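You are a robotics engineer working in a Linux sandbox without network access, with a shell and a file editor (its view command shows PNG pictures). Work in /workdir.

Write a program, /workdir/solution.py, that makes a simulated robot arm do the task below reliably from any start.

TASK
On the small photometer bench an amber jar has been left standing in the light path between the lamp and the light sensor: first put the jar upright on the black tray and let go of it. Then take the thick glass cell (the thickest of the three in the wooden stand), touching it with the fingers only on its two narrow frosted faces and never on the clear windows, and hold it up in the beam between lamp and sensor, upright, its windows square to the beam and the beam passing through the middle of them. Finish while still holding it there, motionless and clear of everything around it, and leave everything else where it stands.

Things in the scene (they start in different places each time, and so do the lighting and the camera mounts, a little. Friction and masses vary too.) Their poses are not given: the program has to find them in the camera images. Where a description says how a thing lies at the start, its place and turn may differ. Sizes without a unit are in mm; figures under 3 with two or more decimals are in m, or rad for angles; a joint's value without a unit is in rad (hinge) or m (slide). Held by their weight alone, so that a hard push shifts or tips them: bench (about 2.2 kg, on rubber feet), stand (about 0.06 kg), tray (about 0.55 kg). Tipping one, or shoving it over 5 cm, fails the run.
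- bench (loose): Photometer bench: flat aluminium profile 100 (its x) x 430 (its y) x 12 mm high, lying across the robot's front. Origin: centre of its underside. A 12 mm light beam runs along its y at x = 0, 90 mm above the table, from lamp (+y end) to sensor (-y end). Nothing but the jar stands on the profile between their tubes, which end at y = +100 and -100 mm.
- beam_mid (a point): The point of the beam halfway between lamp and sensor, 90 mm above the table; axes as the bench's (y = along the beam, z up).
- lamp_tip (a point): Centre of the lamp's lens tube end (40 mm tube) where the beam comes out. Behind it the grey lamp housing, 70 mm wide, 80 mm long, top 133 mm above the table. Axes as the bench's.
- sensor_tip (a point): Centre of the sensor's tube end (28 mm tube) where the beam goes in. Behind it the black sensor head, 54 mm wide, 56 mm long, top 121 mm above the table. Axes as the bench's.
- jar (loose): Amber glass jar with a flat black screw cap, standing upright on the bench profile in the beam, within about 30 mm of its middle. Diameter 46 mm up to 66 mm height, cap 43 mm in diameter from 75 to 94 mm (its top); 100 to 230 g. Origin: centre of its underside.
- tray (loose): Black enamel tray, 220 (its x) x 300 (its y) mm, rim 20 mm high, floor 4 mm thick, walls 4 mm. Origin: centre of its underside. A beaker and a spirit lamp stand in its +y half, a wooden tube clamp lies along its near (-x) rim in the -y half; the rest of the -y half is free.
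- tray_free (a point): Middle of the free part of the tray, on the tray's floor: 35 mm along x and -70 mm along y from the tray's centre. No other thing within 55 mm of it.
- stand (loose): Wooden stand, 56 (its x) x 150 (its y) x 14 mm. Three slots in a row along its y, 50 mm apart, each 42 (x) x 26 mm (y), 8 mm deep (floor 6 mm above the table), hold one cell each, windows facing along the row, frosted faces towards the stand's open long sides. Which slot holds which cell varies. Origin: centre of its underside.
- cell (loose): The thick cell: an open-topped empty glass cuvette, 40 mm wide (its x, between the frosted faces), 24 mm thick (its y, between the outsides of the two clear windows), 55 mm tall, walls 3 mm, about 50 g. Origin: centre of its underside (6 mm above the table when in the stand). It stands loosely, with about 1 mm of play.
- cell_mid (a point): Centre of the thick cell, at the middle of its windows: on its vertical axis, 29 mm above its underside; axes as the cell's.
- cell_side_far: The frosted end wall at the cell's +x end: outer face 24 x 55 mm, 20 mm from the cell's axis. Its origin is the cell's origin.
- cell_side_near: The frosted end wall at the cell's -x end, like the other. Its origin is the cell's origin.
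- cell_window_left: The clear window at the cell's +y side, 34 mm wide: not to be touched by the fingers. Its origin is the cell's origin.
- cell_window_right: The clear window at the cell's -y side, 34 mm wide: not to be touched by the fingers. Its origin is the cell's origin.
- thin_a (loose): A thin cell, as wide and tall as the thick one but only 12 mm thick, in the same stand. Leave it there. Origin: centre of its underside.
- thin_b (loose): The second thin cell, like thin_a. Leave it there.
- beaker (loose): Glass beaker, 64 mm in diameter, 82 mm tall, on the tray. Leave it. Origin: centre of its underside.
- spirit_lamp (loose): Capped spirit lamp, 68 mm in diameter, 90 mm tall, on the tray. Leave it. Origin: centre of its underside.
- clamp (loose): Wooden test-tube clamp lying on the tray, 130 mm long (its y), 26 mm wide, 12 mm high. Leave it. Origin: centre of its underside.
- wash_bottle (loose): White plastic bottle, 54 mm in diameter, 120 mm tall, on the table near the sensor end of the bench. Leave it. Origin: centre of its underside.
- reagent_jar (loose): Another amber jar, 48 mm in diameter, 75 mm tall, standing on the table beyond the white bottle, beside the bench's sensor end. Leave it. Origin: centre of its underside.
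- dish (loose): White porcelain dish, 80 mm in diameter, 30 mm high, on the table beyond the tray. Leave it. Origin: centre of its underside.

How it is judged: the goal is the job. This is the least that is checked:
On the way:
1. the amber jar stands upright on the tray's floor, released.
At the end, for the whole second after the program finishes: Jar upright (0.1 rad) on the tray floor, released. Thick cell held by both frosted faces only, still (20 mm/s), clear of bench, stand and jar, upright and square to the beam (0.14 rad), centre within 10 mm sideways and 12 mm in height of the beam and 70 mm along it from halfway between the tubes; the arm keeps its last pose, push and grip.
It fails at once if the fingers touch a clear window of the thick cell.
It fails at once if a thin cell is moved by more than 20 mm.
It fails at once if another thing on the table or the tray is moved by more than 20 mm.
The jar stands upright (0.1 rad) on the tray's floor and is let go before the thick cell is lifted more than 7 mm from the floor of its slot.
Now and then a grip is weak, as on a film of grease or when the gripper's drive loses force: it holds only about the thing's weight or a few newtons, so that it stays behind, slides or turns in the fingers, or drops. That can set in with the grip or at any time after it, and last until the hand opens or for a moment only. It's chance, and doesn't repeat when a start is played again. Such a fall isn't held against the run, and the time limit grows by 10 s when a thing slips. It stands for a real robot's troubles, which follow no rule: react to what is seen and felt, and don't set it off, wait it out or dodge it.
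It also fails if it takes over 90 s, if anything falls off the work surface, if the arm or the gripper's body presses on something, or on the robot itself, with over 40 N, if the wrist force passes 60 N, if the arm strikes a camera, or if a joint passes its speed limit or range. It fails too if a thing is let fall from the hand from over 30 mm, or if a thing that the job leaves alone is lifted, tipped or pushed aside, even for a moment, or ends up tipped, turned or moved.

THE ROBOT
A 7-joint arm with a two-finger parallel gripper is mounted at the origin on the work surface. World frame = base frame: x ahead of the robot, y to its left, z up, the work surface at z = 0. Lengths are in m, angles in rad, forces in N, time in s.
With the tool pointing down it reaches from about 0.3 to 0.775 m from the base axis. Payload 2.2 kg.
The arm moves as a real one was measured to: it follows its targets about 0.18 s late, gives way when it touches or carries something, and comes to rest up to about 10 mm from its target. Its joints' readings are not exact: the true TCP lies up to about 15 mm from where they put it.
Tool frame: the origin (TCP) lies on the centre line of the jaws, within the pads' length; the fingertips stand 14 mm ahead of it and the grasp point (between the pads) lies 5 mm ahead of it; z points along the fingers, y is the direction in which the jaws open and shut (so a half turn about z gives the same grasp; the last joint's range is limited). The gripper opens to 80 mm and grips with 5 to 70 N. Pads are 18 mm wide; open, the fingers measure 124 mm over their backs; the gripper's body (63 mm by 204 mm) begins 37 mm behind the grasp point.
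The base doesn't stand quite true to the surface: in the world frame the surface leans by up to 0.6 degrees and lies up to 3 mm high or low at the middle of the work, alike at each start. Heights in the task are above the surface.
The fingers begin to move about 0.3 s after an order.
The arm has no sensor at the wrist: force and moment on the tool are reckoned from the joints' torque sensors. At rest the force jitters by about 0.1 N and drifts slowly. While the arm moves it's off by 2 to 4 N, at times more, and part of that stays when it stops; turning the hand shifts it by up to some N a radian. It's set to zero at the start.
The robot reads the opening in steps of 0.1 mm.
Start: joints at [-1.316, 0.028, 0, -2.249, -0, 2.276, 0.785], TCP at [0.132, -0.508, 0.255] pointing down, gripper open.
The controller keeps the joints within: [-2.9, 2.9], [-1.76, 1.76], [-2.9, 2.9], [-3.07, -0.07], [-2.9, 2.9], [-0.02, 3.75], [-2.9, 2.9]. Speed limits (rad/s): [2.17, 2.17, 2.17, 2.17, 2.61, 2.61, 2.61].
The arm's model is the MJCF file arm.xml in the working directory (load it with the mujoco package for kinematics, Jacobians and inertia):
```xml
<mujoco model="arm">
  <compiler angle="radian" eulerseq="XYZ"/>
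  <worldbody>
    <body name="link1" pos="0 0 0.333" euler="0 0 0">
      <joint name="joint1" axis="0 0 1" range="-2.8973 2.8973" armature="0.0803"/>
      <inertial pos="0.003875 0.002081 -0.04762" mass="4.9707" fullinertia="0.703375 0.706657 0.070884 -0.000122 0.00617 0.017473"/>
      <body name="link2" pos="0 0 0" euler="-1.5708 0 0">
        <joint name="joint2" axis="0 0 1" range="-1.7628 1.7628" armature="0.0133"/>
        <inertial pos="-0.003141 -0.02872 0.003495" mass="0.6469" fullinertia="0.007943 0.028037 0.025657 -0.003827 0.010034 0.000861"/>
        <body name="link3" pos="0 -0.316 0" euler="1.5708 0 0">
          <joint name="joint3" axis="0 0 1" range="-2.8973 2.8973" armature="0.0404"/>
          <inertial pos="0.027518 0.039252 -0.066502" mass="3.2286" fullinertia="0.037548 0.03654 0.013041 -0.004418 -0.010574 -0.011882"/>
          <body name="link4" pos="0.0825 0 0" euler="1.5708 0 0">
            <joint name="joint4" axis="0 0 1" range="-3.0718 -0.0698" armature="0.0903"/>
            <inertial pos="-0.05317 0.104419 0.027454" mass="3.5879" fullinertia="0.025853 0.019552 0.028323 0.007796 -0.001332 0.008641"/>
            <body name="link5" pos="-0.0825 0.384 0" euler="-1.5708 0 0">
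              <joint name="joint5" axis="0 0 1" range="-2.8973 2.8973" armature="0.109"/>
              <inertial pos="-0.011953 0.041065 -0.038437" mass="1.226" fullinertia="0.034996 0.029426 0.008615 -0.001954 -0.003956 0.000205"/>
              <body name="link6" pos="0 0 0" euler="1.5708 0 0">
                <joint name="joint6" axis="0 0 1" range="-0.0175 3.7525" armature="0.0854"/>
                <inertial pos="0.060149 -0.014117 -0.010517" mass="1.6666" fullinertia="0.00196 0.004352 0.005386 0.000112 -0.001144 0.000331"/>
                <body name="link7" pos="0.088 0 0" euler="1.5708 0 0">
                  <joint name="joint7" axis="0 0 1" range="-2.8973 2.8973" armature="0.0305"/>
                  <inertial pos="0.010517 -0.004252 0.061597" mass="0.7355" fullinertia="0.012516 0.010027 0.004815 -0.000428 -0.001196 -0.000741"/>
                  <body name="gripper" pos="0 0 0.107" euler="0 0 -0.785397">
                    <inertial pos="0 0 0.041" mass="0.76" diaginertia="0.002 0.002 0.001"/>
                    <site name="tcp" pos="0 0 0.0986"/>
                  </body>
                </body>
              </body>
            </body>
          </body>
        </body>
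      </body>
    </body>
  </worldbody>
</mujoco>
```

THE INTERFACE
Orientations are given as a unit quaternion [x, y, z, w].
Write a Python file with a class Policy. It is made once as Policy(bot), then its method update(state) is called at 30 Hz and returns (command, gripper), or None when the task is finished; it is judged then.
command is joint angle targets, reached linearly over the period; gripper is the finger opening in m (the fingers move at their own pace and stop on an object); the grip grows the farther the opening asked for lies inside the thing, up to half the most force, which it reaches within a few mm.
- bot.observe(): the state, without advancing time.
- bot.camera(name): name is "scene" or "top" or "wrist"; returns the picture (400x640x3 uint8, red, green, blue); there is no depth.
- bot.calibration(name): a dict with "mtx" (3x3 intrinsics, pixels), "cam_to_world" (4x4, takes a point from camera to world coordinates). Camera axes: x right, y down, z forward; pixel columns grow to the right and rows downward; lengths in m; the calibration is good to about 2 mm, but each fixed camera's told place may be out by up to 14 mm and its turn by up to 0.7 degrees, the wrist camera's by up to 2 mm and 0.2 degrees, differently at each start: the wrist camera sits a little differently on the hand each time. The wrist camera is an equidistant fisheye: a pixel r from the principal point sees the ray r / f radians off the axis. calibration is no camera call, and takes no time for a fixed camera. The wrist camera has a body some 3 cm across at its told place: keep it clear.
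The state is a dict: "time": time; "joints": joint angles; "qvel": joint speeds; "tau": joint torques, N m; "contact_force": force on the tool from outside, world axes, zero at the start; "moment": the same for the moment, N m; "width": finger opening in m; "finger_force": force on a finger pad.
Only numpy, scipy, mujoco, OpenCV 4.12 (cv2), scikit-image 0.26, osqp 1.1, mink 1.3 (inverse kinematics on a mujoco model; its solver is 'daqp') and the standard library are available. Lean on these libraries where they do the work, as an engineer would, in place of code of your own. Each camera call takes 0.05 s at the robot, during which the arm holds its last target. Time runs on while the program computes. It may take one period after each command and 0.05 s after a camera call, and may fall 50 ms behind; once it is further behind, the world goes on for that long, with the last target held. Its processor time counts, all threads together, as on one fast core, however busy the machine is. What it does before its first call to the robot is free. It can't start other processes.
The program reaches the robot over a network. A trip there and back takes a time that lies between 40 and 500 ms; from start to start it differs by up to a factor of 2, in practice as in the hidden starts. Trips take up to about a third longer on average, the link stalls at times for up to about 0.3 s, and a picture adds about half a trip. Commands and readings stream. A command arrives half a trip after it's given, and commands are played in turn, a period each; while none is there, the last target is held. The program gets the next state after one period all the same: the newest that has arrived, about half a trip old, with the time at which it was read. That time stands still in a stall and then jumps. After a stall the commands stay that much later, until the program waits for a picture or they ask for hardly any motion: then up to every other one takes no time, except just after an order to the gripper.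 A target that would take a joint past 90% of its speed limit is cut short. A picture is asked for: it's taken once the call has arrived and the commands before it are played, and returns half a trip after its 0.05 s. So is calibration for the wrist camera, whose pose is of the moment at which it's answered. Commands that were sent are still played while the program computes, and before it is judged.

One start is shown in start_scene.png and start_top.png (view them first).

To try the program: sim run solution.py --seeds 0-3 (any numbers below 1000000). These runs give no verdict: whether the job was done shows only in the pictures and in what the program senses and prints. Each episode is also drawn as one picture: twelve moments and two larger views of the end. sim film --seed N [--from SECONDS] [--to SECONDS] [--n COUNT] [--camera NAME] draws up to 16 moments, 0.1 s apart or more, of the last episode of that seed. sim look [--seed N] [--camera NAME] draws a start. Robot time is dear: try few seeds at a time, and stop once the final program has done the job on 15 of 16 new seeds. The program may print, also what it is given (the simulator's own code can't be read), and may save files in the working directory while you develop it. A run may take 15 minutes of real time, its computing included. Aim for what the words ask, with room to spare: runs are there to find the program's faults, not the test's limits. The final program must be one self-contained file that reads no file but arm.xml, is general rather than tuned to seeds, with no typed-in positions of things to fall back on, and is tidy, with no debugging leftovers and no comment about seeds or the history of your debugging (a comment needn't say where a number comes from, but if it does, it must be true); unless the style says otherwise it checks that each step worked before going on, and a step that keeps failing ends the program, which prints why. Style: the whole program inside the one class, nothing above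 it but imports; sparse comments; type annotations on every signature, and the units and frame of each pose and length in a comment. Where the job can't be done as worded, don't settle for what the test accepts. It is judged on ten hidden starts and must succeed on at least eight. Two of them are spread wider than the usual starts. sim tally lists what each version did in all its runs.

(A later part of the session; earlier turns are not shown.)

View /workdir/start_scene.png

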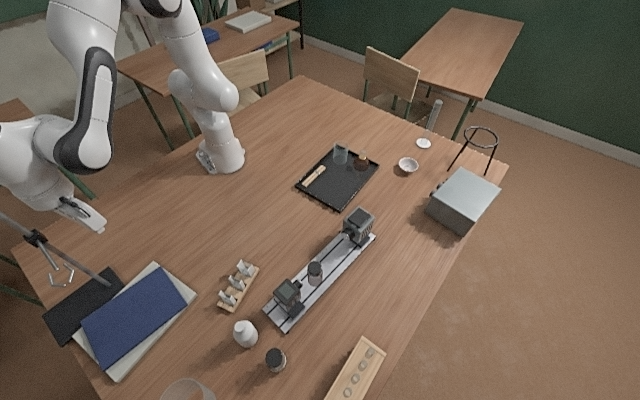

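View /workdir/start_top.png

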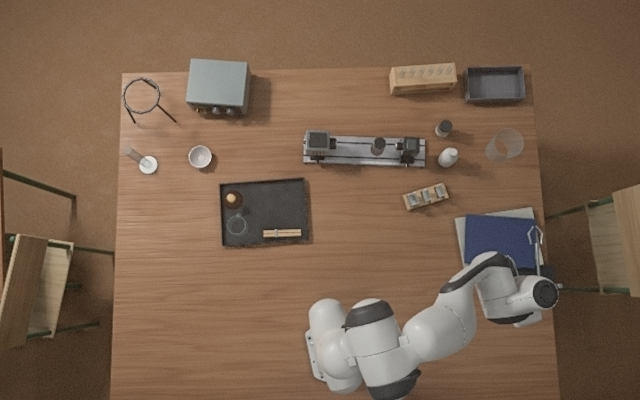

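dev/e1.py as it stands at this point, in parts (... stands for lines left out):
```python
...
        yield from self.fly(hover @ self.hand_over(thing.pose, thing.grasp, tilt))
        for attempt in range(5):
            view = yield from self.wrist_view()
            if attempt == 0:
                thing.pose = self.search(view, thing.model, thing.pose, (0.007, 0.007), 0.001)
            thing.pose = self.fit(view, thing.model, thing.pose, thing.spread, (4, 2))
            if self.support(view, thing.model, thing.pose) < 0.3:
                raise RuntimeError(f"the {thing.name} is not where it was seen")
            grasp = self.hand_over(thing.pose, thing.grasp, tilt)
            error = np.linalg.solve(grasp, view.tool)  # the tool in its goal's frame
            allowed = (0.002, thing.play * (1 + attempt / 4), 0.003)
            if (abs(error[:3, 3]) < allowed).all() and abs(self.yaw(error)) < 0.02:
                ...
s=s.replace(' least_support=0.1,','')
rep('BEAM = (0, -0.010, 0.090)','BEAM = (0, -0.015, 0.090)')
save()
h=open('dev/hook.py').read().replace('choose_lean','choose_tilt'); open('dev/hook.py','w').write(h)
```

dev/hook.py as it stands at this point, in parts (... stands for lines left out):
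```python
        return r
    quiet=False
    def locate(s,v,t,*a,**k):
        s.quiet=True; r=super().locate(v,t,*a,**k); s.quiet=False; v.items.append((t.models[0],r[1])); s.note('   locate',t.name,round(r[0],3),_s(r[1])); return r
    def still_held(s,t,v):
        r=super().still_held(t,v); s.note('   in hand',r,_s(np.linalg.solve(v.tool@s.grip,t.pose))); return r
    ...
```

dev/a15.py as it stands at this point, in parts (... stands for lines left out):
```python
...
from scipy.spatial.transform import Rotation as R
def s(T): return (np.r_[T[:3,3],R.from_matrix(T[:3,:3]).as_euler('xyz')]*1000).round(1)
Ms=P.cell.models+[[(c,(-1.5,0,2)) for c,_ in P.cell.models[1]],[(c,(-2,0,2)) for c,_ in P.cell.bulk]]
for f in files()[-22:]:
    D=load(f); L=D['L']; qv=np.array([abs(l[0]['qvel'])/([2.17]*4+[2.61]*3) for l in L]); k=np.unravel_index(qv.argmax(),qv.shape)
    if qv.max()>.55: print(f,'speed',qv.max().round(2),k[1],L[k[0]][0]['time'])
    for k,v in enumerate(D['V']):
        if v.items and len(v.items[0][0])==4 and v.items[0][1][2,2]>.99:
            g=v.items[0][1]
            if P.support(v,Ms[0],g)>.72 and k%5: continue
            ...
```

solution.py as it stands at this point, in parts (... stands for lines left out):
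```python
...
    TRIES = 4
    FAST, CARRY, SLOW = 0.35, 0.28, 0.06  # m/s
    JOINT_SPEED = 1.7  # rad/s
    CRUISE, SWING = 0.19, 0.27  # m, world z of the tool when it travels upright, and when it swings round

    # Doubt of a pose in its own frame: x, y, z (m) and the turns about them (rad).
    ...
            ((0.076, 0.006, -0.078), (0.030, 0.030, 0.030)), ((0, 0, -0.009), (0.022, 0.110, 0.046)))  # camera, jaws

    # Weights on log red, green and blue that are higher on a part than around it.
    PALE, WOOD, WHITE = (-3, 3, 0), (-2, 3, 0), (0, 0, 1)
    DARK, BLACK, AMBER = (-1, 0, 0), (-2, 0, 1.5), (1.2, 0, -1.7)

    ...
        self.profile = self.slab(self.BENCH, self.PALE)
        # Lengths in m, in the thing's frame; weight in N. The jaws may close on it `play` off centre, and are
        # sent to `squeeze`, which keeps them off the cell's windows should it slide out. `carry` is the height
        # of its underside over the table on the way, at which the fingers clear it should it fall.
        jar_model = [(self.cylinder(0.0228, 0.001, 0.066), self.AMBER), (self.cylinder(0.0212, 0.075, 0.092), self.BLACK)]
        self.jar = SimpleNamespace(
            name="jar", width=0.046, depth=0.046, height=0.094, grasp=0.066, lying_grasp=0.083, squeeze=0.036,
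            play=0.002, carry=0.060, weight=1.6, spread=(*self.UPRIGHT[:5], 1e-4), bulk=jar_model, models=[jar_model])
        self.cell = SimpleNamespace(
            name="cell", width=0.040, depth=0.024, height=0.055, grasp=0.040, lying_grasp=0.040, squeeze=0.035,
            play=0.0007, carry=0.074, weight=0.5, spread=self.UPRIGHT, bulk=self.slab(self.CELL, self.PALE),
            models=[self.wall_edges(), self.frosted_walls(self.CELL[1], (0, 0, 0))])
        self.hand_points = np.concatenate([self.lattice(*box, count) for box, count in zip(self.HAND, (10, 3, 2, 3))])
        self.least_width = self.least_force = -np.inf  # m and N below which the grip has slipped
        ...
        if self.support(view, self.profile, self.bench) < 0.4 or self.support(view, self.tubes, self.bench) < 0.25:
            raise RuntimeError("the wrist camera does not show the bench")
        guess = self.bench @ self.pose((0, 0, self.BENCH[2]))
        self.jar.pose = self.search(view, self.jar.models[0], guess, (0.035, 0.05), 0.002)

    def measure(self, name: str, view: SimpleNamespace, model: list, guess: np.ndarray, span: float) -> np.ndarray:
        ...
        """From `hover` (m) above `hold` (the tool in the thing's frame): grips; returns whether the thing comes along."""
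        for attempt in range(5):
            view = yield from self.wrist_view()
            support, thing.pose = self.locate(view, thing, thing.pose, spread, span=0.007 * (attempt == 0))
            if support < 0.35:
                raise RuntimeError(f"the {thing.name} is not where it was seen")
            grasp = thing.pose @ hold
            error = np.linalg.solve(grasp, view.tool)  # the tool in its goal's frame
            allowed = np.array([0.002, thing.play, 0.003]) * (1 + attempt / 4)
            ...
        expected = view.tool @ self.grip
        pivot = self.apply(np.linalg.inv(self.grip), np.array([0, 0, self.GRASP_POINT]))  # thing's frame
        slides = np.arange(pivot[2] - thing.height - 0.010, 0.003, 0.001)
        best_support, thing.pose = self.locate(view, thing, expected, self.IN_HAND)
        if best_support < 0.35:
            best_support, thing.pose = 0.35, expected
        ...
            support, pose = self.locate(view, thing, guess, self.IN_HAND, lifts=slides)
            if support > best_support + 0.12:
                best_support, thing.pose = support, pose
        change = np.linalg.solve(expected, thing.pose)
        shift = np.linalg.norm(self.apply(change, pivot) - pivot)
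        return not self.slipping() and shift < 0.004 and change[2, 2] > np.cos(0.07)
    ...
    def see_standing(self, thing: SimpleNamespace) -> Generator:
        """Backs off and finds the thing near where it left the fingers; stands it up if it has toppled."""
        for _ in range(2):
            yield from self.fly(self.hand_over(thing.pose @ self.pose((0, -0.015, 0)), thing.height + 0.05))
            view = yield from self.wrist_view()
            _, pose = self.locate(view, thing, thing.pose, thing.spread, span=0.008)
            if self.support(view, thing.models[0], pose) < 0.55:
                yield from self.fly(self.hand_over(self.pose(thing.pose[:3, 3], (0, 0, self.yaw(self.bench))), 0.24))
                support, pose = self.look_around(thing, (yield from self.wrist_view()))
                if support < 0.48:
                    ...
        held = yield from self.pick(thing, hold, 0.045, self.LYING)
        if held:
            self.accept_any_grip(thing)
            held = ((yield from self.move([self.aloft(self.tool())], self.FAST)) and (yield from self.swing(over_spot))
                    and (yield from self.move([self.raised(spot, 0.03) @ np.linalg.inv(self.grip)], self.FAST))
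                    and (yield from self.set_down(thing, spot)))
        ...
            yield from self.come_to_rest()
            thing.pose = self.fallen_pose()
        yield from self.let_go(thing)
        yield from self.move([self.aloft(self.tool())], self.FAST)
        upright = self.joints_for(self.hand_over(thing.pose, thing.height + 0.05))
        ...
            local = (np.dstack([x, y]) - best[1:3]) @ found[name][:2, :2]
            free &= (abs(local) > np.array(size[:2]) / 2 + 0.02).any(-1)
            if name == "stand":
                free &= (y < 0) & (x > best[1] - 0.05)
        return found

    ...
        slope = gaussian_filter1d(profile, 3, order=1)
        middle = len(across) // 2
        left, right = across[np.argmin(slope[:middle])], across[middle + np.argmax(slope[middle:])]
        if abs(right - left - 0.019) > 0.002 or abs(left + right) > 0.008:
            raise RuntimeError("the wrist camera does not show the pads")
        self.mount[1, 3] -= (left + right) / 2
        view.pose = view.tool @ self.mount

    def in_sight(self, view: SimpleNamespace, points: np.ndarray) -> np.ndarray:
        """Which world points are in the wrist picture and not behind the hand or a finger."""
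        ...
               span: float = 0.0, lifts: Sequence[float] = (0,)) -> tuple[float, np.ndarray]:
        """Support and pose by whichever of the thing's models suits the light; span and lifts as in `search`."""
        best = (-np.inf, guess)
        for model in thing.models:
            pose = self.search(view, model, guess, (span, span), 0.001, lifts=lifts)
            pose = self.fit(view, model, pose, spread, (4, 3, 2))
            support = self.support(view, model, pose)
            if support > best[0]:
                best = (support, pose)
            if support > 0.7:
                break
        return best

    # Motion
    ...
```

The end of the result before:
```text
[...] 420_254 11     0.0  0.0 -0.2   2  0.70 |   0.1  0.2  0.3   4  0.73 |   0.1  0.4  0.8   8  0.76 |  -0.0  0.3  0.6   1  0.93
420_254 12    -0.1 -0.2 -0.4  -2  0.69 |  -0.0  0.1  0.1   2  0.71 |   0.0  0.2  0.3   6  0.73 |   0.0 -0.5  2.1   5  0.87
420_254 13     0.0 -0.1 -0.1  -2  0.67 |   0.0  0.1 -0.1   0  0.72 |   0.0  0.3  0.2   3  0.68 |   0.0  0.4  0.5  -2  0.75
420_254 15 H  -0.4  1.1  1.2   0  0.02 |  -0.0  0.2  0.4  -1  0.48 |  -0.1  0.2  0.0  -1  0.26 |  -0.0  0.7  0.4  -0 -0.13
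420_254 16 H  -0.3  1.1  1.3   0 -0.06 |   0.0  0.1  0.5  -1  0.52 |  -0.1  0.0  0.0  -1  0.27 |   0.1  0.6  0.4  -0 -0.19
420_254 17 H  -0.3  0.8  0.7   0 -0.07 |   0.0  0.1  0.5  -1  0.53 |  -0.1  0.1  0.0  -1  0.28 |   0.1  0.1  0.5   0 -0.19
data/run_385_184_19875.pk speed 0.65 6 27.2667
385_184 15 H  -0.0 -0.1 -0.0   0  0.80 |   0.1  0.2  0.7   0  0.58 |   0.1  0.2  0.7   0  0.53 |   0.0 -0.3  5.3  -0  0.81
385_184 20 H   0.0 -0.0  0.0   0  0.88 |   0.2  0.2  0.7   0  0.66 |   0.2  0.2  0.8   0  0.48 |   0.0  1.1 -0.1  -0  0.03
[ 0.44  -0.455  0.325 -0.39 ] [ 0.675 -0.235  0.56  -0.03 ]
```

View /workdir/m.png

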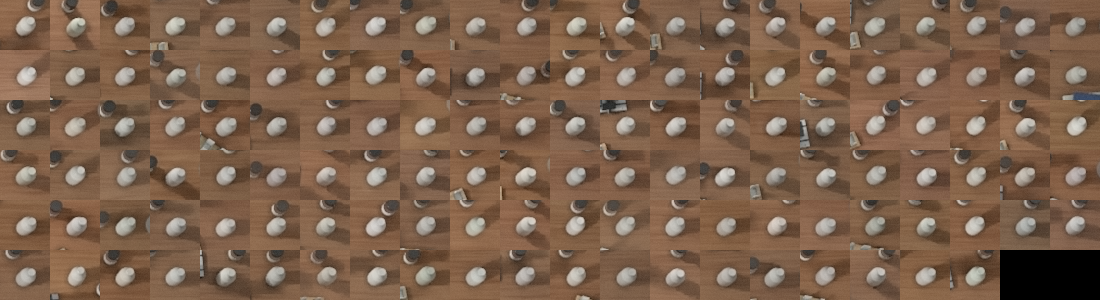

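```bash
cd /workdir; cat > dev/e7.py <<'E'
exec(open('dev/ed.py').read())
rep('bulk=jar_model, models=[jar_model])','bulk=jar_model,\n            models=[(jar_model, 1.0)])')
rep('''bulk=self.slab(self.CELL, self.PALE),
            models=[self.wall_edges(), self.frosted_walls(self.CELL[1], (0, 0, 0))])''','''bulk=glass,
            models=[(self.wall_edges(), 1.0), (self.frosted_walls(self.CELL[1], (0, 0, 0)), 0.9), (glass, 0.65)])''')
rep('''        self.jar = SimpleNamespace(''','''        glass = self.slab(self.CELL, self.GLASS)
        self.jar = SimpleNamespace(''')
rep('''at which the fingers clear it should it fall.
''','''at which the fingers clear it should it fall.
        # `bulk` is the model for wide searches; `models` suit different light, each with the trust put in it.
''')
rep('PALE, WOOD, WHITE = (-3, 3, 0), (-2, 3, 0), (0, 0, 1)','PALE, WOOD, WHITE, GLASS = (-3, 3, 0), (-2, 3, 0), (0, 0, 1), (-2, 0, 2)')
rep('self.search(view, self.jar.models[0], guess','self.search(view, self.jar.bulk, guess')
rep('        for model in thing.models:\n','        for model, trust in thing.models:\n')
rep('            support = self.support(view, model, pose)\n            if support > best[0]','            support = trust * self.support(view, model, pose)\n            if support > best[0]')
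rep('''            if support > 0.7:
                break
        return best''','''            if support > 0.62:
                break
        return best''')
rep('''            support, thing.pose = self.locate(view, thing, thing.pose, spread, span=0.007 * (attempt == 0))
            if support < 0.35:
                raise RuntimeError(f"the {thing.name} is not where it was seen")
''','''            if attempt == 0:
                support, thing.pose = self.locate(view, thing, thing.pose, spread, span=0.008)
            else:
                support, thing.pose = self.locate(view, thing, thing.pose, np.minimum(spread, self.NEAR))
            if support < 0.35:
                raise RuntimeError(f"the {thing.name} is not where it was seen")
''')
rep('    IN_HAND = ','    NEAR = (0.002, 0.002, 0.001, 0.004, 0.004, 0.002)\n    IN_HAND = ')
between('        best_support, thing.pose = self.locate(view, thing, expected','        change = np.linalg.solve(expected','''        support, pose = self.locate(view, thing, expected, self.IN_HAND)
        thing.pose = pose if support > 0.35 else expected
        if support < 0.7:
            to_beat = max(0.62, support + 0.15)
            for turn in [(a, 0, 0) for a in (0, -0.2, 0.2, -0.4, 0.4)] + [(0, a, 0) for a in (-0.1, 0.1, -0.2, 0.2)]:
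                guess = expected @ self.pose(pivot, turn) @ self.pose(-pivot)
                support, pose = self.locate(view, thing, guess, self.IN_HAND, lifts=slides)
                if support > to_beat:
                    to_beat, thing.pose = support, pose
                if support > 0.75:
                    break
''')
between('            yield from self.fly(self.hand_over(thing.pose @ self.pose((0, -0.015','                yield from self.fly(self.hand_over(self.pose(thing.pose','''            support = 0.0
            if np.linalg.norm((thing.pose - self.tool())[:2, 3]) < 0.02:
                yield from self.fly(self.hand_over(thing.pose @ self.pose((0, -0.015, 0)), thing.height + 0.05))
                support, pose = self.locate((yield from self.wrist_view()), thing, thing.pose, thing.spread, span=0.008)
            if support < 0.58:
''')
rep('''        if abs(right - left - 0.019) > 0.002 or abs(left + right) > 0.008:
            raise RuntimeError("the wrist camera does not show the pads")
        self.mount[1, 3] -= (left + right) / 2
        view.pose = view.tool @ self.mount
''','''        if abs(right - left - 0.019) < 0.002 and abs(left + right) < 0.008:
            self.mount[1, 3] -= (left + right) / 2
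            view.pose = view.tool @ self.mount
''')
rep('free &= (y < 0) & (x > best[1] - 0.05)','free &= (y < 0) & (x > best[1] - 0.2)')
rep('0.19, 0.27','0.19, 0.25')
s=s.replace('self.aloft(self.tool())], self.FAST)','self.aloft(self.tool())], 1.5 * self.FAST)')
save()
h=open('dev/hook.py').read().replace('t.models[0],','t.models[0][0],'); open('dev/hook.py','w').write(h)
E
python dev/e7.py; sed -i 's/^Ms=.*/Ms=[]/; s/^for f in files()\[-22:\]:/for f in files()[-1:]:/; s/if v.items and len/if 0 and len/' dev/a15.py; python dev/a15.py; cat -n solution.py
```

View /workdir/m.png

```text
data/run_385_184_19875.pk speed 0.65 6 27.2667
[ 0.44  -0.455  0.325 -0.39 ] [ 0.675 -0.235  0.56  -0.03 ]
     1	from collections.abc import Generator, Sequence
     2	from itertools import product
     3	from types import SimpleNamespace
     4	from typing import Any
     5	
     6	import cv2
     7	import mink
     8	import mujoco
     9	import numpy as np
    10	from scipy.ndimage import gaussian_filter1d
    11	from scipy.optimize import least_squares
    12	from scipy.spatial.transform import Rotation, Slerp
    13	
    14	
    15	class Policy:
    16	    """Moves the jar from the bench to the tray, then holds the thick cell in the beam.
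    17	
    18	    Lengths are in m, angles in rad, times in s. A pose is a 4x4 matrix into the world frame (the
    19	    base frame as the joint readings give it) unless its comment names another frame. A thing's own
    20	    frame has its origin in the centre of its underside. A box is (centre, size) in the frame named.
    21	    A model is a list of convex parts (corners in the thing's frame, colour that sets the part off),
    22	    of which the later ones hide the earlier ones.
    23	    """
    24	
    25	    RATE = 30
    26	    TRIES = 4
    27	    FAST, CARRY, SLOW = 0.35, 0.28, 0.06  # m/s
    28	    JOINT_SPEED = 1.7  # rad/s
    29	    CRUISE, SWING = 0.19, 0.25  # m, world z of the tool when it travels upright, and when it swings round
    30	
    31	    # Doubt of a pose in its own frame: x, y, z (m) and the turns about them (rad).
    32	    LOOSE = (0.01, 0.01, 0.01, 0.015, 0.015, 0.05)
    33	    UPRIGHT = (0.004, 0.004, 0.004, 1e-4, 1e-4, 0.03)
    34	    LYING = (0.004, 0.003, 0.004, 0.04, 0.08, 1e-4)
    35	    NEAR = (0.002, 0.002, 0.001, 0.004, 0.004, 0.002)
    36	    IN_HAND = (0.002, 0.004, 0.003, 0.06, 0.04, 0.005)
    37	
    38	    # m, each in the thing's own frame
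    39	    BENCH = (0.100, 0.430, 0.012)
    40	    TRAY = (0.220, 0.300, 0.020)
    41	    STAND = (0.056, 0.150, 0.014)
    42	    CELL = (0.040, 0.024, 0.055)
    43	    THIN, WALL, CELL_MID = 0.012, 0.003, 0.029
    44	    SLOTS = ((0, -0.05, 0.006), (0, 0, 0.006), (0, 0.05, 0.006))
    45	    TRAY_FREE = (0.035, -0.070, 0.004)
    46	    BEAM = (0, -0.015, 0.090)
    47	    BENCH_FITTINGS = (((0, 0.166, 0.0665), (0.070, 0.080, 0.133)), ((0, 0.113, 0.055), (0.040, 0.026, 0.110)),
    48	                      ((0, -0.148, 0.0605), (0.054, 0.056, 0.121)), ((0, -0.110, 0.052), (0.028, 0.020, 0.104)))
    49	    TRAY_GLASSWARE = ((0, 0.080, 0.047), (0.220, 0.140, 0.094))
    50	    STAND_WITH_CELLS = ((0, 0, 0.031), (0.056, 0.150, 0.061))
    51	    BOTTLE = ((0, 0, 0.060), (0.058, 0.058, 0.120))
    52	
    53	    # m, tool frame
    54	    GRASP_POINT, OPEN = 0.005, 0.080
    55	    HAND = (((0, 0, -0.072), (0.046, 0.204, 0.080)), ((0, 0, -0.072), (0.063, 0.100, 0.080)),  # ends, middle
    56	            ((0.076, 0.006, -0.078), (0.030, 0.030, 0.030)), ((0, 0, -0.009), (0.022, 0.110, 0.046)))  # camera, jaws
    57	
    58	    # Weights on log red, green and blue that are higher on a part than around it.
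    59	    PALE, WOOD, WHITE, GLASS = (-3, 3, 0), (-2, 3, 0), (0, 0, 1), (-2, 0, 2)
    60	    DARK, BLACK, AMBER = (-1, 0, 0), (-2, 0, 1.5), (1.2, 0, -1.7)
    61	
    62	    # The arm's response, fitted to its motion: SI units, per joint and at the flange in world axes.
    63	    JOINT_STIFFNESS = np.diag([40, 30, 50, 25, 35, 25, 10])
    64	    JOINT_DAMPING = np.diag([6.3, 5.9, 6.8, 5.5, 3.5, 2.5, 1.5])
    65	    FLANGE_STIFFNESS = np.diag([400, 400, 400, 15, 15, 15])
    66	    FLANGE_DAMPING = np.diag([37, 37, 37, 2, 2, 2])
    67	    FRICTION = np.array([0.80, 1.20, 0.72, 1.26, 1.01, 0.46, 0.53])
    68	    TORQUE_BIAS = np.array([-0.15, -0.18, -0.05, 0.0, 0.02, -0.02, -0.14])
    69	
    70	    def __init__(self, bot: Any) -> None:
    71	        self.arm = mujoco.MjModel.from_xml_path("arm.xml")
    72	        self.data = mujoco.MjData(self.arm)
    73	        self.solver = mink.Configuration(self.arm)
    74	        self.reach_task = mink.FrameTask("tcp", "site", position_cost=1.0, orientation_cost=1.0)
    75	        self.elbow_task = mink.PostureTask(self.arm, cost=[0, 0, 0.05, 0, 0, 0, 0])
    76	        self.elbow_task.set_target(np.zeros(7))
    77	        self.limits = [mink.ConfigurationLimit(self.arm)]
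    78	        self.tubes = [(self.cylinder(radius, *ends)[:, [0, 2, 1]] + (0, 0, self.BEAM[2]), colour) for radius, ends, colour
    79	                      in ((0.020, (0.103, 0.126), self.DARK), (0.014, (-0.105, -0.100), self.WHITE))]
    80	        self.profile = self.slab(self.BENCH, self.PALE)
    81	        # Lengths in m, in the thing's frame; weight in N. The jaws may close on it `play` off centre, and are
    82	        # sent to `squeeze`, which keeps them off the cell's windows should it slide out. `carry` is the height
    83	        # of its underside over the table on the way, at which the fingers clear it should it fall.
    84	        # `bulk` is the model for wide searches; `models` suit different light, each with the trust put in it.
    85	        jar_model = [(self.cylinder(0.0228, 0.001, 0.066), self.AMBER), (self.cylinder(0.0212, 0.075, 0.092), self.BLACK)]
    86	        glass = self.slab(self.CELL, self.GLASS)
    87	        self.jar = SimpleNamespace(
    88	            name="jar", width=0.046, depth=0.046, height=0.094, grasp=0.066, lying_grasp=0.083, squeeze=0.036,
    89	            play=0.002, carry=0.060, weight=1.6, spread=(*self.UPRIGHT[:5], 1e-4), bulk=jar_model,
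    90	            models=[(jar_model, 1.0)])
    91	        self.cell = SimpleNamespace(
    92	            name="cell", width=0.040, depth=0.024, height=0.055, grasp=0.040, lying_grasp=0.040, squeeze=0.035,
    93	            play=0.0007, carry=0.074, weight=0.5, spread=self.UPRIGHT, bulk=glass,
    94	            models=[(self.wall_edges(), 1.0), (self.frosted_walls(self.CELL[1], (0, 0, 0)), 0.9), (glass, 0.65)])
    95	        self.hand_points = np.concatenate([self.lattice(*box, count) for box, count in zip(self.HAND, (10, 3, 2, 3))])
    96	        self.least_width = self.least_force = -np.inf  # m and N below which the grip has slipped
    97	        self.put_away: list = []  # (pose, box) of the jar once it is on the tray
    98	        self.payload = 0.0  # N
    99	        self.opening = self.OPEN
   100	        self.bot = bot
   101	        self.state = bot.observe()
   102	        self.command = self.joints = np.array(self.state["joints"])
   103	        self.job = self.run()
   104	
   105	    def update(self, state: dict) -> tuple[np.ndarray, float] | None:
   106	        self.state = state
   107	        if self.payload and not self.slipping():
   108	            self.last_held = self.tool(state["joints"]) @ self.grip
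   109	        try:
   110	            next(self.job)
   111	        except StopIteration:
   112	            return None
   113	        except RuntimeError as reason:
   114	            print(f"Stopped at {state['time']:.1f} s: {reason}")
   115	            return None
   116	        return self.command, self.opening
   117	
   118	    # The job
   119	
   120	    def run(self) -> Generator:
   121	        yield from self.survey()
   122	        yield from self.clear_jar()
   123	        yield from self.present_cell()
   124	        print(f"Done at {self.state['time']:.1f} s: the jar is on the tray and the thick cell is in the beam.")
   125	
   126	    def survey(self) -> Generator:
   127	        """Finds stand, tray and bench from above, then measures each with the wrist camera."""
   128	        calibration = self.bot.calibration("wrist")
   129	        self.lens = np.array(calibration["mtx"])
   130	        self.mount = np.linalg.inv(self.tool()) @ calibration["cam_to_world"]  # camera in the tool frame
   131	        rough = self.find_layout(self.top_view())
   132	
   133	        start, lookout = self.tool(), self.hand_over(rough["stand"] @ self.pose((0, -0.045, 0)), 0.175)
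   134	        away = self.pose((*(0.3 * (lookout - start)[:2, 3]), 0.02)) @ start
   135	        half_turned = self.pose(0.3 * away[:3, 3] + 0.7 * lookout[:3, 3] + (0, 0, 0.02), (np.pi, 0, 0))
   136	        self.opening = 0.0
   137	        yield from self.move([away, half_turned, lookout], self.FAST)
   138	        view = yield from self.wrist_view()
   139	        self.centre_camera(view)
   140	        self.opening = self.OPEN
   141	        self.stand = self.measure("stand", view, self.stand_model(), rough["stand"], 0.06)
   142	        stand_view = yield from self.choose_cell(view)
   143	
   144	        offset = self.pose((*(self.stand - rough["stand"])[:2, 3], 0))  # the top camera's error, world frame
   145	        self.bottle = offset @ rough["bottle"]
   146	        yield from self.fly(self.hand_over(offset @ rough["tray"] @ self.pose((0, -0.01, 0)), 0.26))
   147	        view = yield from self.wrist_view()
   148	        self.tray = self.measure("tray", view, self.slab(self.TRAY, self.PALE), offset @ rough["tray"], 0.04)
   149	        self.stand = self.fit(stand_view, self.stand_model(self.slot), self.standing(self.stand), self.UPRIGHT, (4, 2))
   150	        self.cell.pose = self.stand @ self.pose(self.SLOTS[self.slot])
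   151	
   152	        guess = self.standing(offset @ rough["bench"])
   153	        yield from self.fly(self.hand_over(guess, 0.23))
   154	        view = yield from self.wrist_view()
   155	        bench = self.search(view, self.profile, guess, (0.04, 0), 0.002, np.linspace(-0.08, 0.08, 9), (-0.012, 0, 0.012))
   156	        bench = self.fit(view, self.profile, bench, (0.01, 1e-4, 0.01, 1e-4, 1e-4, 0.05))
   157	        bench = self.search(view, self.tubes, bench, (0, 0.04), 0.001)
   158	        self.bench = self.fit(view, self.profile + self.tubes, bench, self.UPRIGHT, (4, 2))
   159	        if self.support(view, self.profile, self.bench) < 0.4 or self.support(view, self.tubes, self.bench) < 0.25:
   160	            raise RuntimeError("the wrist camera does not show the bench")
   161	        guess = self.bench @ self.pose((0, 0, self.BENCH[2]))
   162	        self.jar.pose = self.search(view, self.jar.bulk, guess, (0.035, 0.05), 0.002)
   163	
   164	    def measure(self, name: str, view: SimpleNamespace, model: list, guess: np.ndarray, span: float) -> np.ndarray:
   165	        """Pose of a piece of furniture that stands within `span` (m) of `guess`."""
   166	        pose = self.search(view, model, guess, (span, span), 0.003, (-0.05, 0, 0.05), (-0.012, 0, 0.012))
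   167	        pose = self.fit(view, model, pose, self.LOOSE)
   168	        if self.support(view, model, pose) < 0.4:
   169	            raise RuntimeError(f"the wrist camera does not show the {name}")
   170	        return pose
   171	
   172	    def choose_cell(self, view: SimpleNamespace) -> Generator:
   173	        """Finds the slot whose cell's walls are bright on top beyond a thin cell's ends; returns the view used."""
   174	        half_width = (self.CELL[0] - self.WALL) / 2
   175	        tops = np.array([np.add(slot, (x, y, self.CELL[2])) for slot in self.SLOTS  # stand's frame
   176	                         for x in (-half_width, half_width) for y in (-0.009, 0, 0.009)])
   177	        for _ in range(3):
   178	            blue = self.sample(view.log[..., 2], self.project(view, self.apply(self.stand, tops))[None]).reshape(3, 2, 3)
   179	            dimming = (blue[..., 1] - blue.min(2)).mean(1)
   180	            self.slot, second, _ = np.argsort(dimming)
   181	            if dimming[self.slot] < 0.2 < dimming[second] - dimming[self.slot] and self.in_sight(
   182	                    view, self.apply(self.stand, tops)).all():
   183	                return view
   184	            yield from self.move([self.hand_over(self.stand @ self.pose((0, -0.04, 0)), 0.165)], self.FAST)
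   185	            view = yield from self.wrist_view()
   186	            guess = self.pose(self.stand[:3, 3], (0, 0, self.yaw(self.stand)))
   187	            self.stand = self.measure("stand", view, self.stand_model(), guess, 0.02)
   188	        raise RuntimeError("cannot tell the thick cell from the thin ones")
   189	
   190	    def clear_jar(self) -> Generator:
   191	        jar, spot = self.jar, self.tray @ self.pose(self.TRAY_FREE)
   192	        for _ in range(self.TRIES):
   193	            if not ((yield from self.take(jar)) and (yield from self.carry(jar, spot))
   194	                    and self.still_held(jar, (yield from self.wrist_view())) and (yield from self.set_down(jar, spot))):
   195	                yield from self.give_way(jar)
   196	            yield from self.let_go(jar)
   197	            yield from self.see_standing(jar)
   198	            if self.footing(jar.pose[:3, 3], jar.width / 2 - 0.003)[0] == "tray":
   199	                self.put_away = [(jar.pose, ((0, 0, jar.height / 2), (jar.width, jar.depth, jar.height)))]
   200	                return
   201	        raise RuntimeError("the jar keeps slipping")
   202	
   203	    def present_cell(self) -> Generator:
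   204	        cell = self.cell
   205	        for _ in range(self.TRIES):
   206	            if ((yield from self.take(cell)) and (yield from self.carry(cell, self.beam_pose()))
   207	                    and (yield from self.hold_in_beam())):
   208	                return
   209	            yield from self.give_way(cell)
   210	            yield from self.let_go(cell)
   211	            yield from self.see_standing(cell)
   212	        raise RuntimeError("the cell keeps slipping")
   213	
   214	    def beam_pose(self) -> np.ndarray:
   215	        """The cell's pose when the beam passes through the middle of its windows."""
   216	        return self.bench @ self.pose(self.BEAM) @ self.pose((0, 0, -self.CELL_MID))
   217	
   218	    def hold_in_beam(self) -> Generator:
   219	        """Corrects the hold until two pictures in a row show it right; returns False on a slip."""
   220	        confirmed, grip = False, self.grip
   221	        for _ in range(6):
   222	            if not confirmed and not (yield from self.move([self.beam_pose() @ np.linalg.inv(grip)], self.SLOW)):
   223	                return False
   224	            view = yield from self.wrist_view()
   225	            if not self.still_held(self.cell, view):
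   226	                return False
   227	            grip = np.linalg.solve(view.tool, self.cell.pose)
   228	            self.bench = self.fit(view, self.profile, self.bench, (0.004, 1e-4, 0.004, 1e-4, 1e-4, 0.01))
   229	            if self.support(view, self.profile, self.bench) < 0.4:
   230	                raise RuntimeError("the wrist camera has lost the bench")
   231	            error = np.linalg.solve(self.beam_pose(), self.cell.pose)  # the cell in its goal's frame
   232	            turn = Rotation.from_matrix(error[:3, :3]).magnitude()
   233	            right = (abs(error[:3, 3]) < (0.003, 0.01, 0.003)).all() and turn < 0.04
   234	            if right and confirmed:
< truncated lines 237-728 >
...    pixels = self.project(view, points)
   727	        seen = ((pixels > 6) & (pixels < np.array(view.log.shape[1::-1]) - 6)).all(-1)
   728	        eye = self.mount[:3, 3]
   729	        rays = self.apply(np.linalg.inv(view.tool), points) - eye + 1e-9
   730	        # boxes in the tool frame
   731	        fingers = [((0, side * (view.width / 2 + 0.015), -0.012), (0.022, 0.031, 0.056)) for side in (-1, 1)]
   732	        for centre, size in [((0, 0, -0.072), (0.040, 0.3, 0.080))] + fingers:
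   733	            hits = np.sort([(centre + side * np.array(size) / 2 - eye) / rays for side in (-1, 1)], axis=0)
   734	            seen &= hits[0].max(-1) > np.minimum(hits[1].min(-1), 1)
   735	        return seen
   736	
   737	    def outline(self, view: SimpleNamespace, model: list, pose: np.ndarray) -> tuple[np.ndarray, ...]:
   738	        """Visible silhouette: points (m, thing's frame), inward normals in the picture, colours."""
   739	        eye = np.linalg.solve(pose, view.pose)[:3, 3]  # thing's frame
   740	        rows = np.zeros((0, 9))
   741	        for corners, colour in model:
   742	            rays = self.apply(pose, corners) - view.pose[:3, 3]
   743	            flat = (rays[:, :2] / np.maximum(-rays[:, 2:], 1e-3)).astype(np.float32)
   744	            hull = corners[cv2.convexHull(flat, returnPoints=False).ravel()]
   745	            edges = np.roll(hull, -1, axis=0) - hull
   746	            rows = rows[((rows[:, :3] - eye) @ np.cross(hull - eye, edges).T > 0).any(1)]
   747	            lengths = np.linalg.norm(edges, axis=1)
   748	            counts = np.clip(lengths / 0.002, 1, 60).astype(int)
   749	            which = np.repeat(np.arange(len(hull)), counts)
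   750	            share = np.concatenate([(np.arange(count) + 0.5) / count for count in counts])
   751	            rows = np.r_[rows, np.c_[hull[which] + edges[which] * share[:, None], edges[which] / lengths[which, None],
   752	                                     np.tile(colour, (len(which), 1))]]
   753	        points, tangents, colours = np.hsplit(rows, 3)
   754	        world = self.apply(pose, points)
   755	        ahead = self.project(view, self.apply(pose, points + 1e-4 * tangents)) - self.project(view, world)
   756	        length = np.linalg.norm(ahead, axis=1)
   757	        keep = self.in_sight(view, world) & (length > 0.03)
   758	        return points[keep], ahead[keep, ::-1] * (1, -1) / length[keep, None], colours[keep]
   759	
   760	    def contrast(self, view: SimpleNamespace, pixels: np.ndarray, normals: np.ndarray, colours: np.ndarray,
   761	                 gap: float) -> np.ndarray:
   762	        """Step in colour from `gap` pixels outside an outline to as far inside it."""
   763	        step = self.sample(view.log, pixels + gap * normals) - self.sample(view.log, pixels - gap * normals)
   764	        return np.einsum("kni,ni->kn", step, colours)
   765	
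   766	    def support(self, view: SimpleNamespace, model: list, pose: np.ndarray) -> float:
   767	        """How well the picture bears out the model's outline, from -1 to 1."""
   768	        points, normals, colours = self.outline(view, model, pose)
   769	        if len(points) < 10:
   770	            return 0.0
   771	        pixels = self.project(view, self.apply(pose, points))[None]
   772	        return float(np.tanh(self.contrast(view, pixels, normals, colours, 1.5) / 0.12).mean())
   773	
   774	    def candidates(self, view: SimpleNamespace, model: list, guess: np.ndarray, span: Sequence[float], step: float,
   775	                   turns: Sequence[float] = (0,), lifts: Sequence[float] = (0,)) -> list[np.ndarray]:
   776	        """For each turn about z its best pose on a grid, best first; span, step, lifts in m in the frame of `guess`."""
   777	        axes = [np.arange(-int(half / step), int(half / step) + 1) * step for half in span]
   778	        shifts = np.array(list(product(*axes, lifts))) @ guess[:3, :3].T
   779	        poses, scores = [guess], [-np.inf]
   780	        for turn in turns:
   781	            pose = guess @ self.pose(turn=(0, 0, turn))
   782	            points, normals, colours = self.outline(view, model, pose)
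   783	            if len(points) < 10:
   784	                continue
   785	            some = slice(None, None, len(points) // (100 if len(turns) < 12 else 50) + 1)
   786	            world = self.apply(pose, points[some])
   787	            gap = max(1.5, step * view.lens[0, 0] / np.linalg.norm(world.mean(0) - view.pose[:3, 3]))
   788	            steps = self.contrast(view, self.project(view, world + shifts[:, None]), normals[some], colours[some], gap)
   789	            score = np.tanh(steps / 0.2).mean(1)
   790	            poses.append(self.pose(shifts[score.argmax()]) @ pose)
   791	            scores.append(score.max())
   792	        return [poses[i] for i in np.argsort(scores)[::-1]][:max(1, len(poses) - 1)]
   793	
   794	    def search(self, view: SimpleNamespace, model: list, guess: np.ndarray, span: Sequence[float], step: float,
   795	               turns: Sequence[float] = (0,), lifts: Sequence[float] = (0,)) -> np.ndarray:
   796	        return self.candidates(view, model, guess, span, step, turns, lifts)[0]
   797	
   798	    def fit(self, view: SimpleNamespace, model: list, guess: np.ndarray, spread: Sequence[float],
   799	            reaches: Sequence[int] = (6, 4, 2)) -> np.ndarray:
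   800	        """Pulls the outline onto the nearest edges; spread is the guess's doubt in its own frame (m, rad)."""
   801	
   802	        def moved(change: np.ndarray) -> np.ndarray:
   803	            return guess @ self.pose(*np.split(change * spread, 2))
   804	
   805	        def misfit(change: np.ndarray) -> np.ndarray:
   806	            error = ((self.project(view, self.apply(moved(change), points)) - edges) * normals).sum(1)
   807	            return np.r_[weights * np.arctan(error / softness) * softness, change]
   808	
   809	        change = np.zeros(6)
   810	        for reach in reaches:
   811	            points, normals, colours = self.outline(view, model, moved(change))
   812	            if len(points) < 10:
   813	                break
   814	            pixels = self.project(view, self.apply(moved(change), points))
   815	            offsets = np.arange(-reach, reach + 0.1, 0.25)
   816	            steps = self.contrast(view, pixels + offsets[:, None, None] * normals, normals, colours, 0.8)
   817	            pick = (steps * np.exp(-0.5 * (offsets[:, None] / reach) ** 2)).argmax(0)
   818	            edges = pixels + offsets[pick, None] * normals
   819	            weights = 0.5 * np.clip(steps[pick, np.arange(len(pick))] / 0.12, 0, 1) * (abs(offsets[pick]) < reach)
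   820	            softness = reach / 2
   821	            change = least_squares(misfit, change, max_nfev=6).x
   822	        return moved(change)
   823	
   824	    def locate(self, view: SimpleNamespace, thing: SimpleNamespace, guess: np.ndarray, spread: Sequence[float],
   825	               span: float = 0.0, lifts: Sequence[float] = (0,)) -> tuple[float, np.ndarray]:
   826	        """Support and pose by whichever of the thing's models suits the light; span and lifts as in `search`."""
   827	        best = (-np.inf, guess)
   828	        for model, trust in thing.models:
   829	            pose = self.search(view, model, guess, (span, span), 0.001, lifts=lifts)
   830	            pose = self.fit(view, model, pose, spread, (4, 3, 2))
   831	            support = trust * self.support(view, model, pose)
   832	            if support > best[0]:
   833	                best = (support, pose)
   834	            if support > 0.62:
   835	                break
   836	        return best
   837	
   838	    # Motion
   839	
   840	    def tool(self, joints: np.ndarray | None = None) -> np.ndarray:
   841	        """Tool pose; by default as last measured at rest, or as planned since."""
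   842	        self.data.qpos[:] = self.joints if joints is None else joints
   843	        mujoco.mj_kinematics(self.arm, self.data)
   844	        site = self.data.site("tcp")
   845	        return self.pose(site.xpos, Rotation.from_matrix(site.xmat.reshape(3, 3)).as_rotvec())
   846	
   847	    def drive(self, joints: np.ndarray, speed: np.ndarray, acceleration: np.ndarray) -> np.ndarray:
   848	        """Joint targets, led by as much as the soft arm would trail through friction, damping and load."""
   849	        self.data.qpos[:] = joints
   850	        mujoco.mj_forward(self.arm, self.data)
   851	        jacobian, inertial = np.zeros((6, 7)), np.zeros(7)
   852	        mujoco.mj_jacBody(self.arm, self.data, jacobian[:3], jacobian[3:], self.arm.body("gripper").id)
   853	        mujoco.mj_mulM(self.arm, self.data, inertial, acceleration)
   854	        torque = (inertial + (self.JOINT_DAMPING + jacobian.T @ self.FLANGE_DAMPING @ jacobian) @ speed
   855	                  + self.FRICTION * np.clip(speed / 0.002, -1, 1) + self.TORQUE_BIAS + jacobian[2] * self.payload)
   856	        return joints + np.linalg.solve(self.JOINT_STIFFNESS + jacobian.T @ self.FLANGE_STIFFNESS @ jacobian, torque)
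   857	
   858	    def solve(self, goal: np.ndarray, joints: np.ndarray, steps: int) -> tuple[np.ndarray, float]:
   859	        """Joints near the given ones for a tool pose, and what they miss it by (m and rad)."""
   860	        self.solver.update(joints)
   861	        self.reach_task.set_target(mink.SE3.from_matrix(goal))
   862	        for _ in range(steps):
   863	            step = mink.solve_ik(self.solver, [self.reach_task, self.elbow_task], 1, "daqp", 1e-4, limits=self.limits)
   864	            self.solver.integrate_inplace(step / max(1, abs(step).max() / 0.3), 1)
   865	        return self.solver.q, float(np.linalg.norm(self.reach_task.compute_error(self.solver)))
   866	
   867	    def move(self, path: Sequence[np.ndarray], speed: float) -> Generator:
   868	        """Takes the tool along straight legs through poses at `speed` (m/s); returns False on a slip."""
   869	        poses = np.array([self.tool(), *path])
   870	        places, turns = poses[:, :3, 3], Rotation.from_matrix(poses[:, :3, :3])
   871	        legs = np.diff(places, axis=0)
   872	        durations = np.max([np.linalg.norm(legs, axis=1) / speed, abs(legs[:, 2]) / max(self.SLOW, speed / 2),
   873	                            (turns[1:] * turns[:-1].inv()).magnitude() / min(1.4, 8 * speed),
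   874	                            np.full(len(legs), 0.1)], axis=0)
   875	        knots = np.r_[0, np.cumsum(durations)]
   876	        times = np.linspace(0, knots[-1], int(knots[-1] * self.RATE) + 2)[1:]
   877	        track = [self.joints]
   878	        for time, turn in zip(times, Slerp(knots, turns)(times).as_rotvec()):
   879	            joints, miss = self.solve(self.pose([np.interp(time, knots, axis) for axis in places.T], turn), track[-1], 2)
   880	            track.append(joints)
   881	        if miss > 0.003:
   882	            raise RuntimeError("a place is out of the arm's reach")
   883	        return (yield from self.follow(np.array(track), 3 if speed < self.CARRY else 4))
   884	
   885	    def swing(self, joints: np.ndarray) -> Generator:
   886	        """Goes to other joints on the straight way in joint space; returns False on a slip."""
   887	        seconds = max(0.3, (abs(joints - self.joints) / (0.7, 0.7, 0.7, 0.8, 1.4, 1.4, 1.6)).max())
   888	        return (yield from self.follow(np.linspace(self.joints, joints, int(seconds * self.RATE)), 5))
   889	
   890	    def follow(self, track: np.ndarray, blur: int) -> Generator:
   891	        """Plays joint angles, one a period, smoothed over `blur` periods; stops and returns False on a slip."""
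   892	        periods = np.r_[0, np.cumsum(np.maximum(1, abs(np.diff(track, axis=0)).max(1) * self.RATE / self.JOINT_SPEED))]
   893	        times = np.arange(-3 * blur, periods[-1] + 3 * blur + 1)
   894	        track = np.transpose([np.interp(times, periods, joint) for joint in track.T])
   895	        track = gaussian_filter1d(track, blur, axis=0, mode="nearest", truncate=3)
   896	        speeds = np.gradient(track, axis=0) * self.RATE
   897	        for joints, speed, acceleration in zip(track, speeds, np.gradient(speeds, axis=0) * self.RATE):
   898	            if self.slipping():
   899	                break
   900	            self.joints, self.command = joints, self.drive(joints, speed, acceleration)
   901	            yield
   902	        self.command = self.drive(self.joints, np.zeros(7), np.zeros(7))
   903	        yield from self.wait(0.1)
   904	        return not self.slipping()
   905	
   906	    def fly(self, goal: np.ndarray) -> Generator:
   907	        """Moves the empty hand to a tool pose, above everything on the way."""
   908	        start = self.tool()
   909	        if np.linalg.norm((goal - start)[:2, 3]) < 0.03:
   910	            path = [self.pose((0, 0, max(0, goal[2, 3] - start[2, 3]))) @ start]
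   911	        else:
   912	            path = [self.pose((0, 0, max(0, self.CRUISE - pose[2, 3]))) @ pose for pose in (start, goal)]
   913	        yield from self.move([*path, goal], self.FAST)
   914	
   915	    def wait(self, seconds: float) -> Generator:
   916	        for _ in range(round(seconds * self.RATE)):
   917	            yield
   918	
   919	    def come_to_rest(self, with_picture: bool = False) -> Generator:
   920	        """Waits until all commands are played and the arm is still; returns a wrist picture if asked."""
   921	        for _ in range(10):
   922	            # Both calls are answered only after the commands sent before them.
   923	            answer = self.bot.camera("wrist") if with_picture else self.bot.calibration("wrist")
   924	            self.state = self.bot.observe()
   925	            if np.abs(self.state["qvel"]).max() < 0.015:
   926	                planned, self.joints = self.tool(), np.array(self.state["joints"])
   927	                if np.linalg.norm((self.tool() - planned)[:3, 3]) > 0.05:
   928	                    raise RuntimeError("something is in the arm's way")
   929	                return answer
   930	            yield from self.wait(0.1)
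   931	        raise RuntimeError("the arm does not come to rest")
   932	
   933	    def work_fingers(self, opening: float) -> Generator:
   934	        """Moves the fingers to `opening` (m), or onto whatever is between them."""
   935	        closing, self.opening = opening < self.opening, opening
   936	        widths, deadline = [], self.state["time"] + 2.5
   937	        while self.state["time"] < deadline:
   938	            yield
   939	            widths.append(self.state["width"])
   940	            if abs(widths[-1] - opening) < 0.001:
   941	                return
   942	            if closing and self.state["finger_force"] > 15 and np.ptp(widths[-5:]) < 0.0003:
   943	                return
   944	        if not closing:
   945	            raise RuntimeError("the hand does not open")
```

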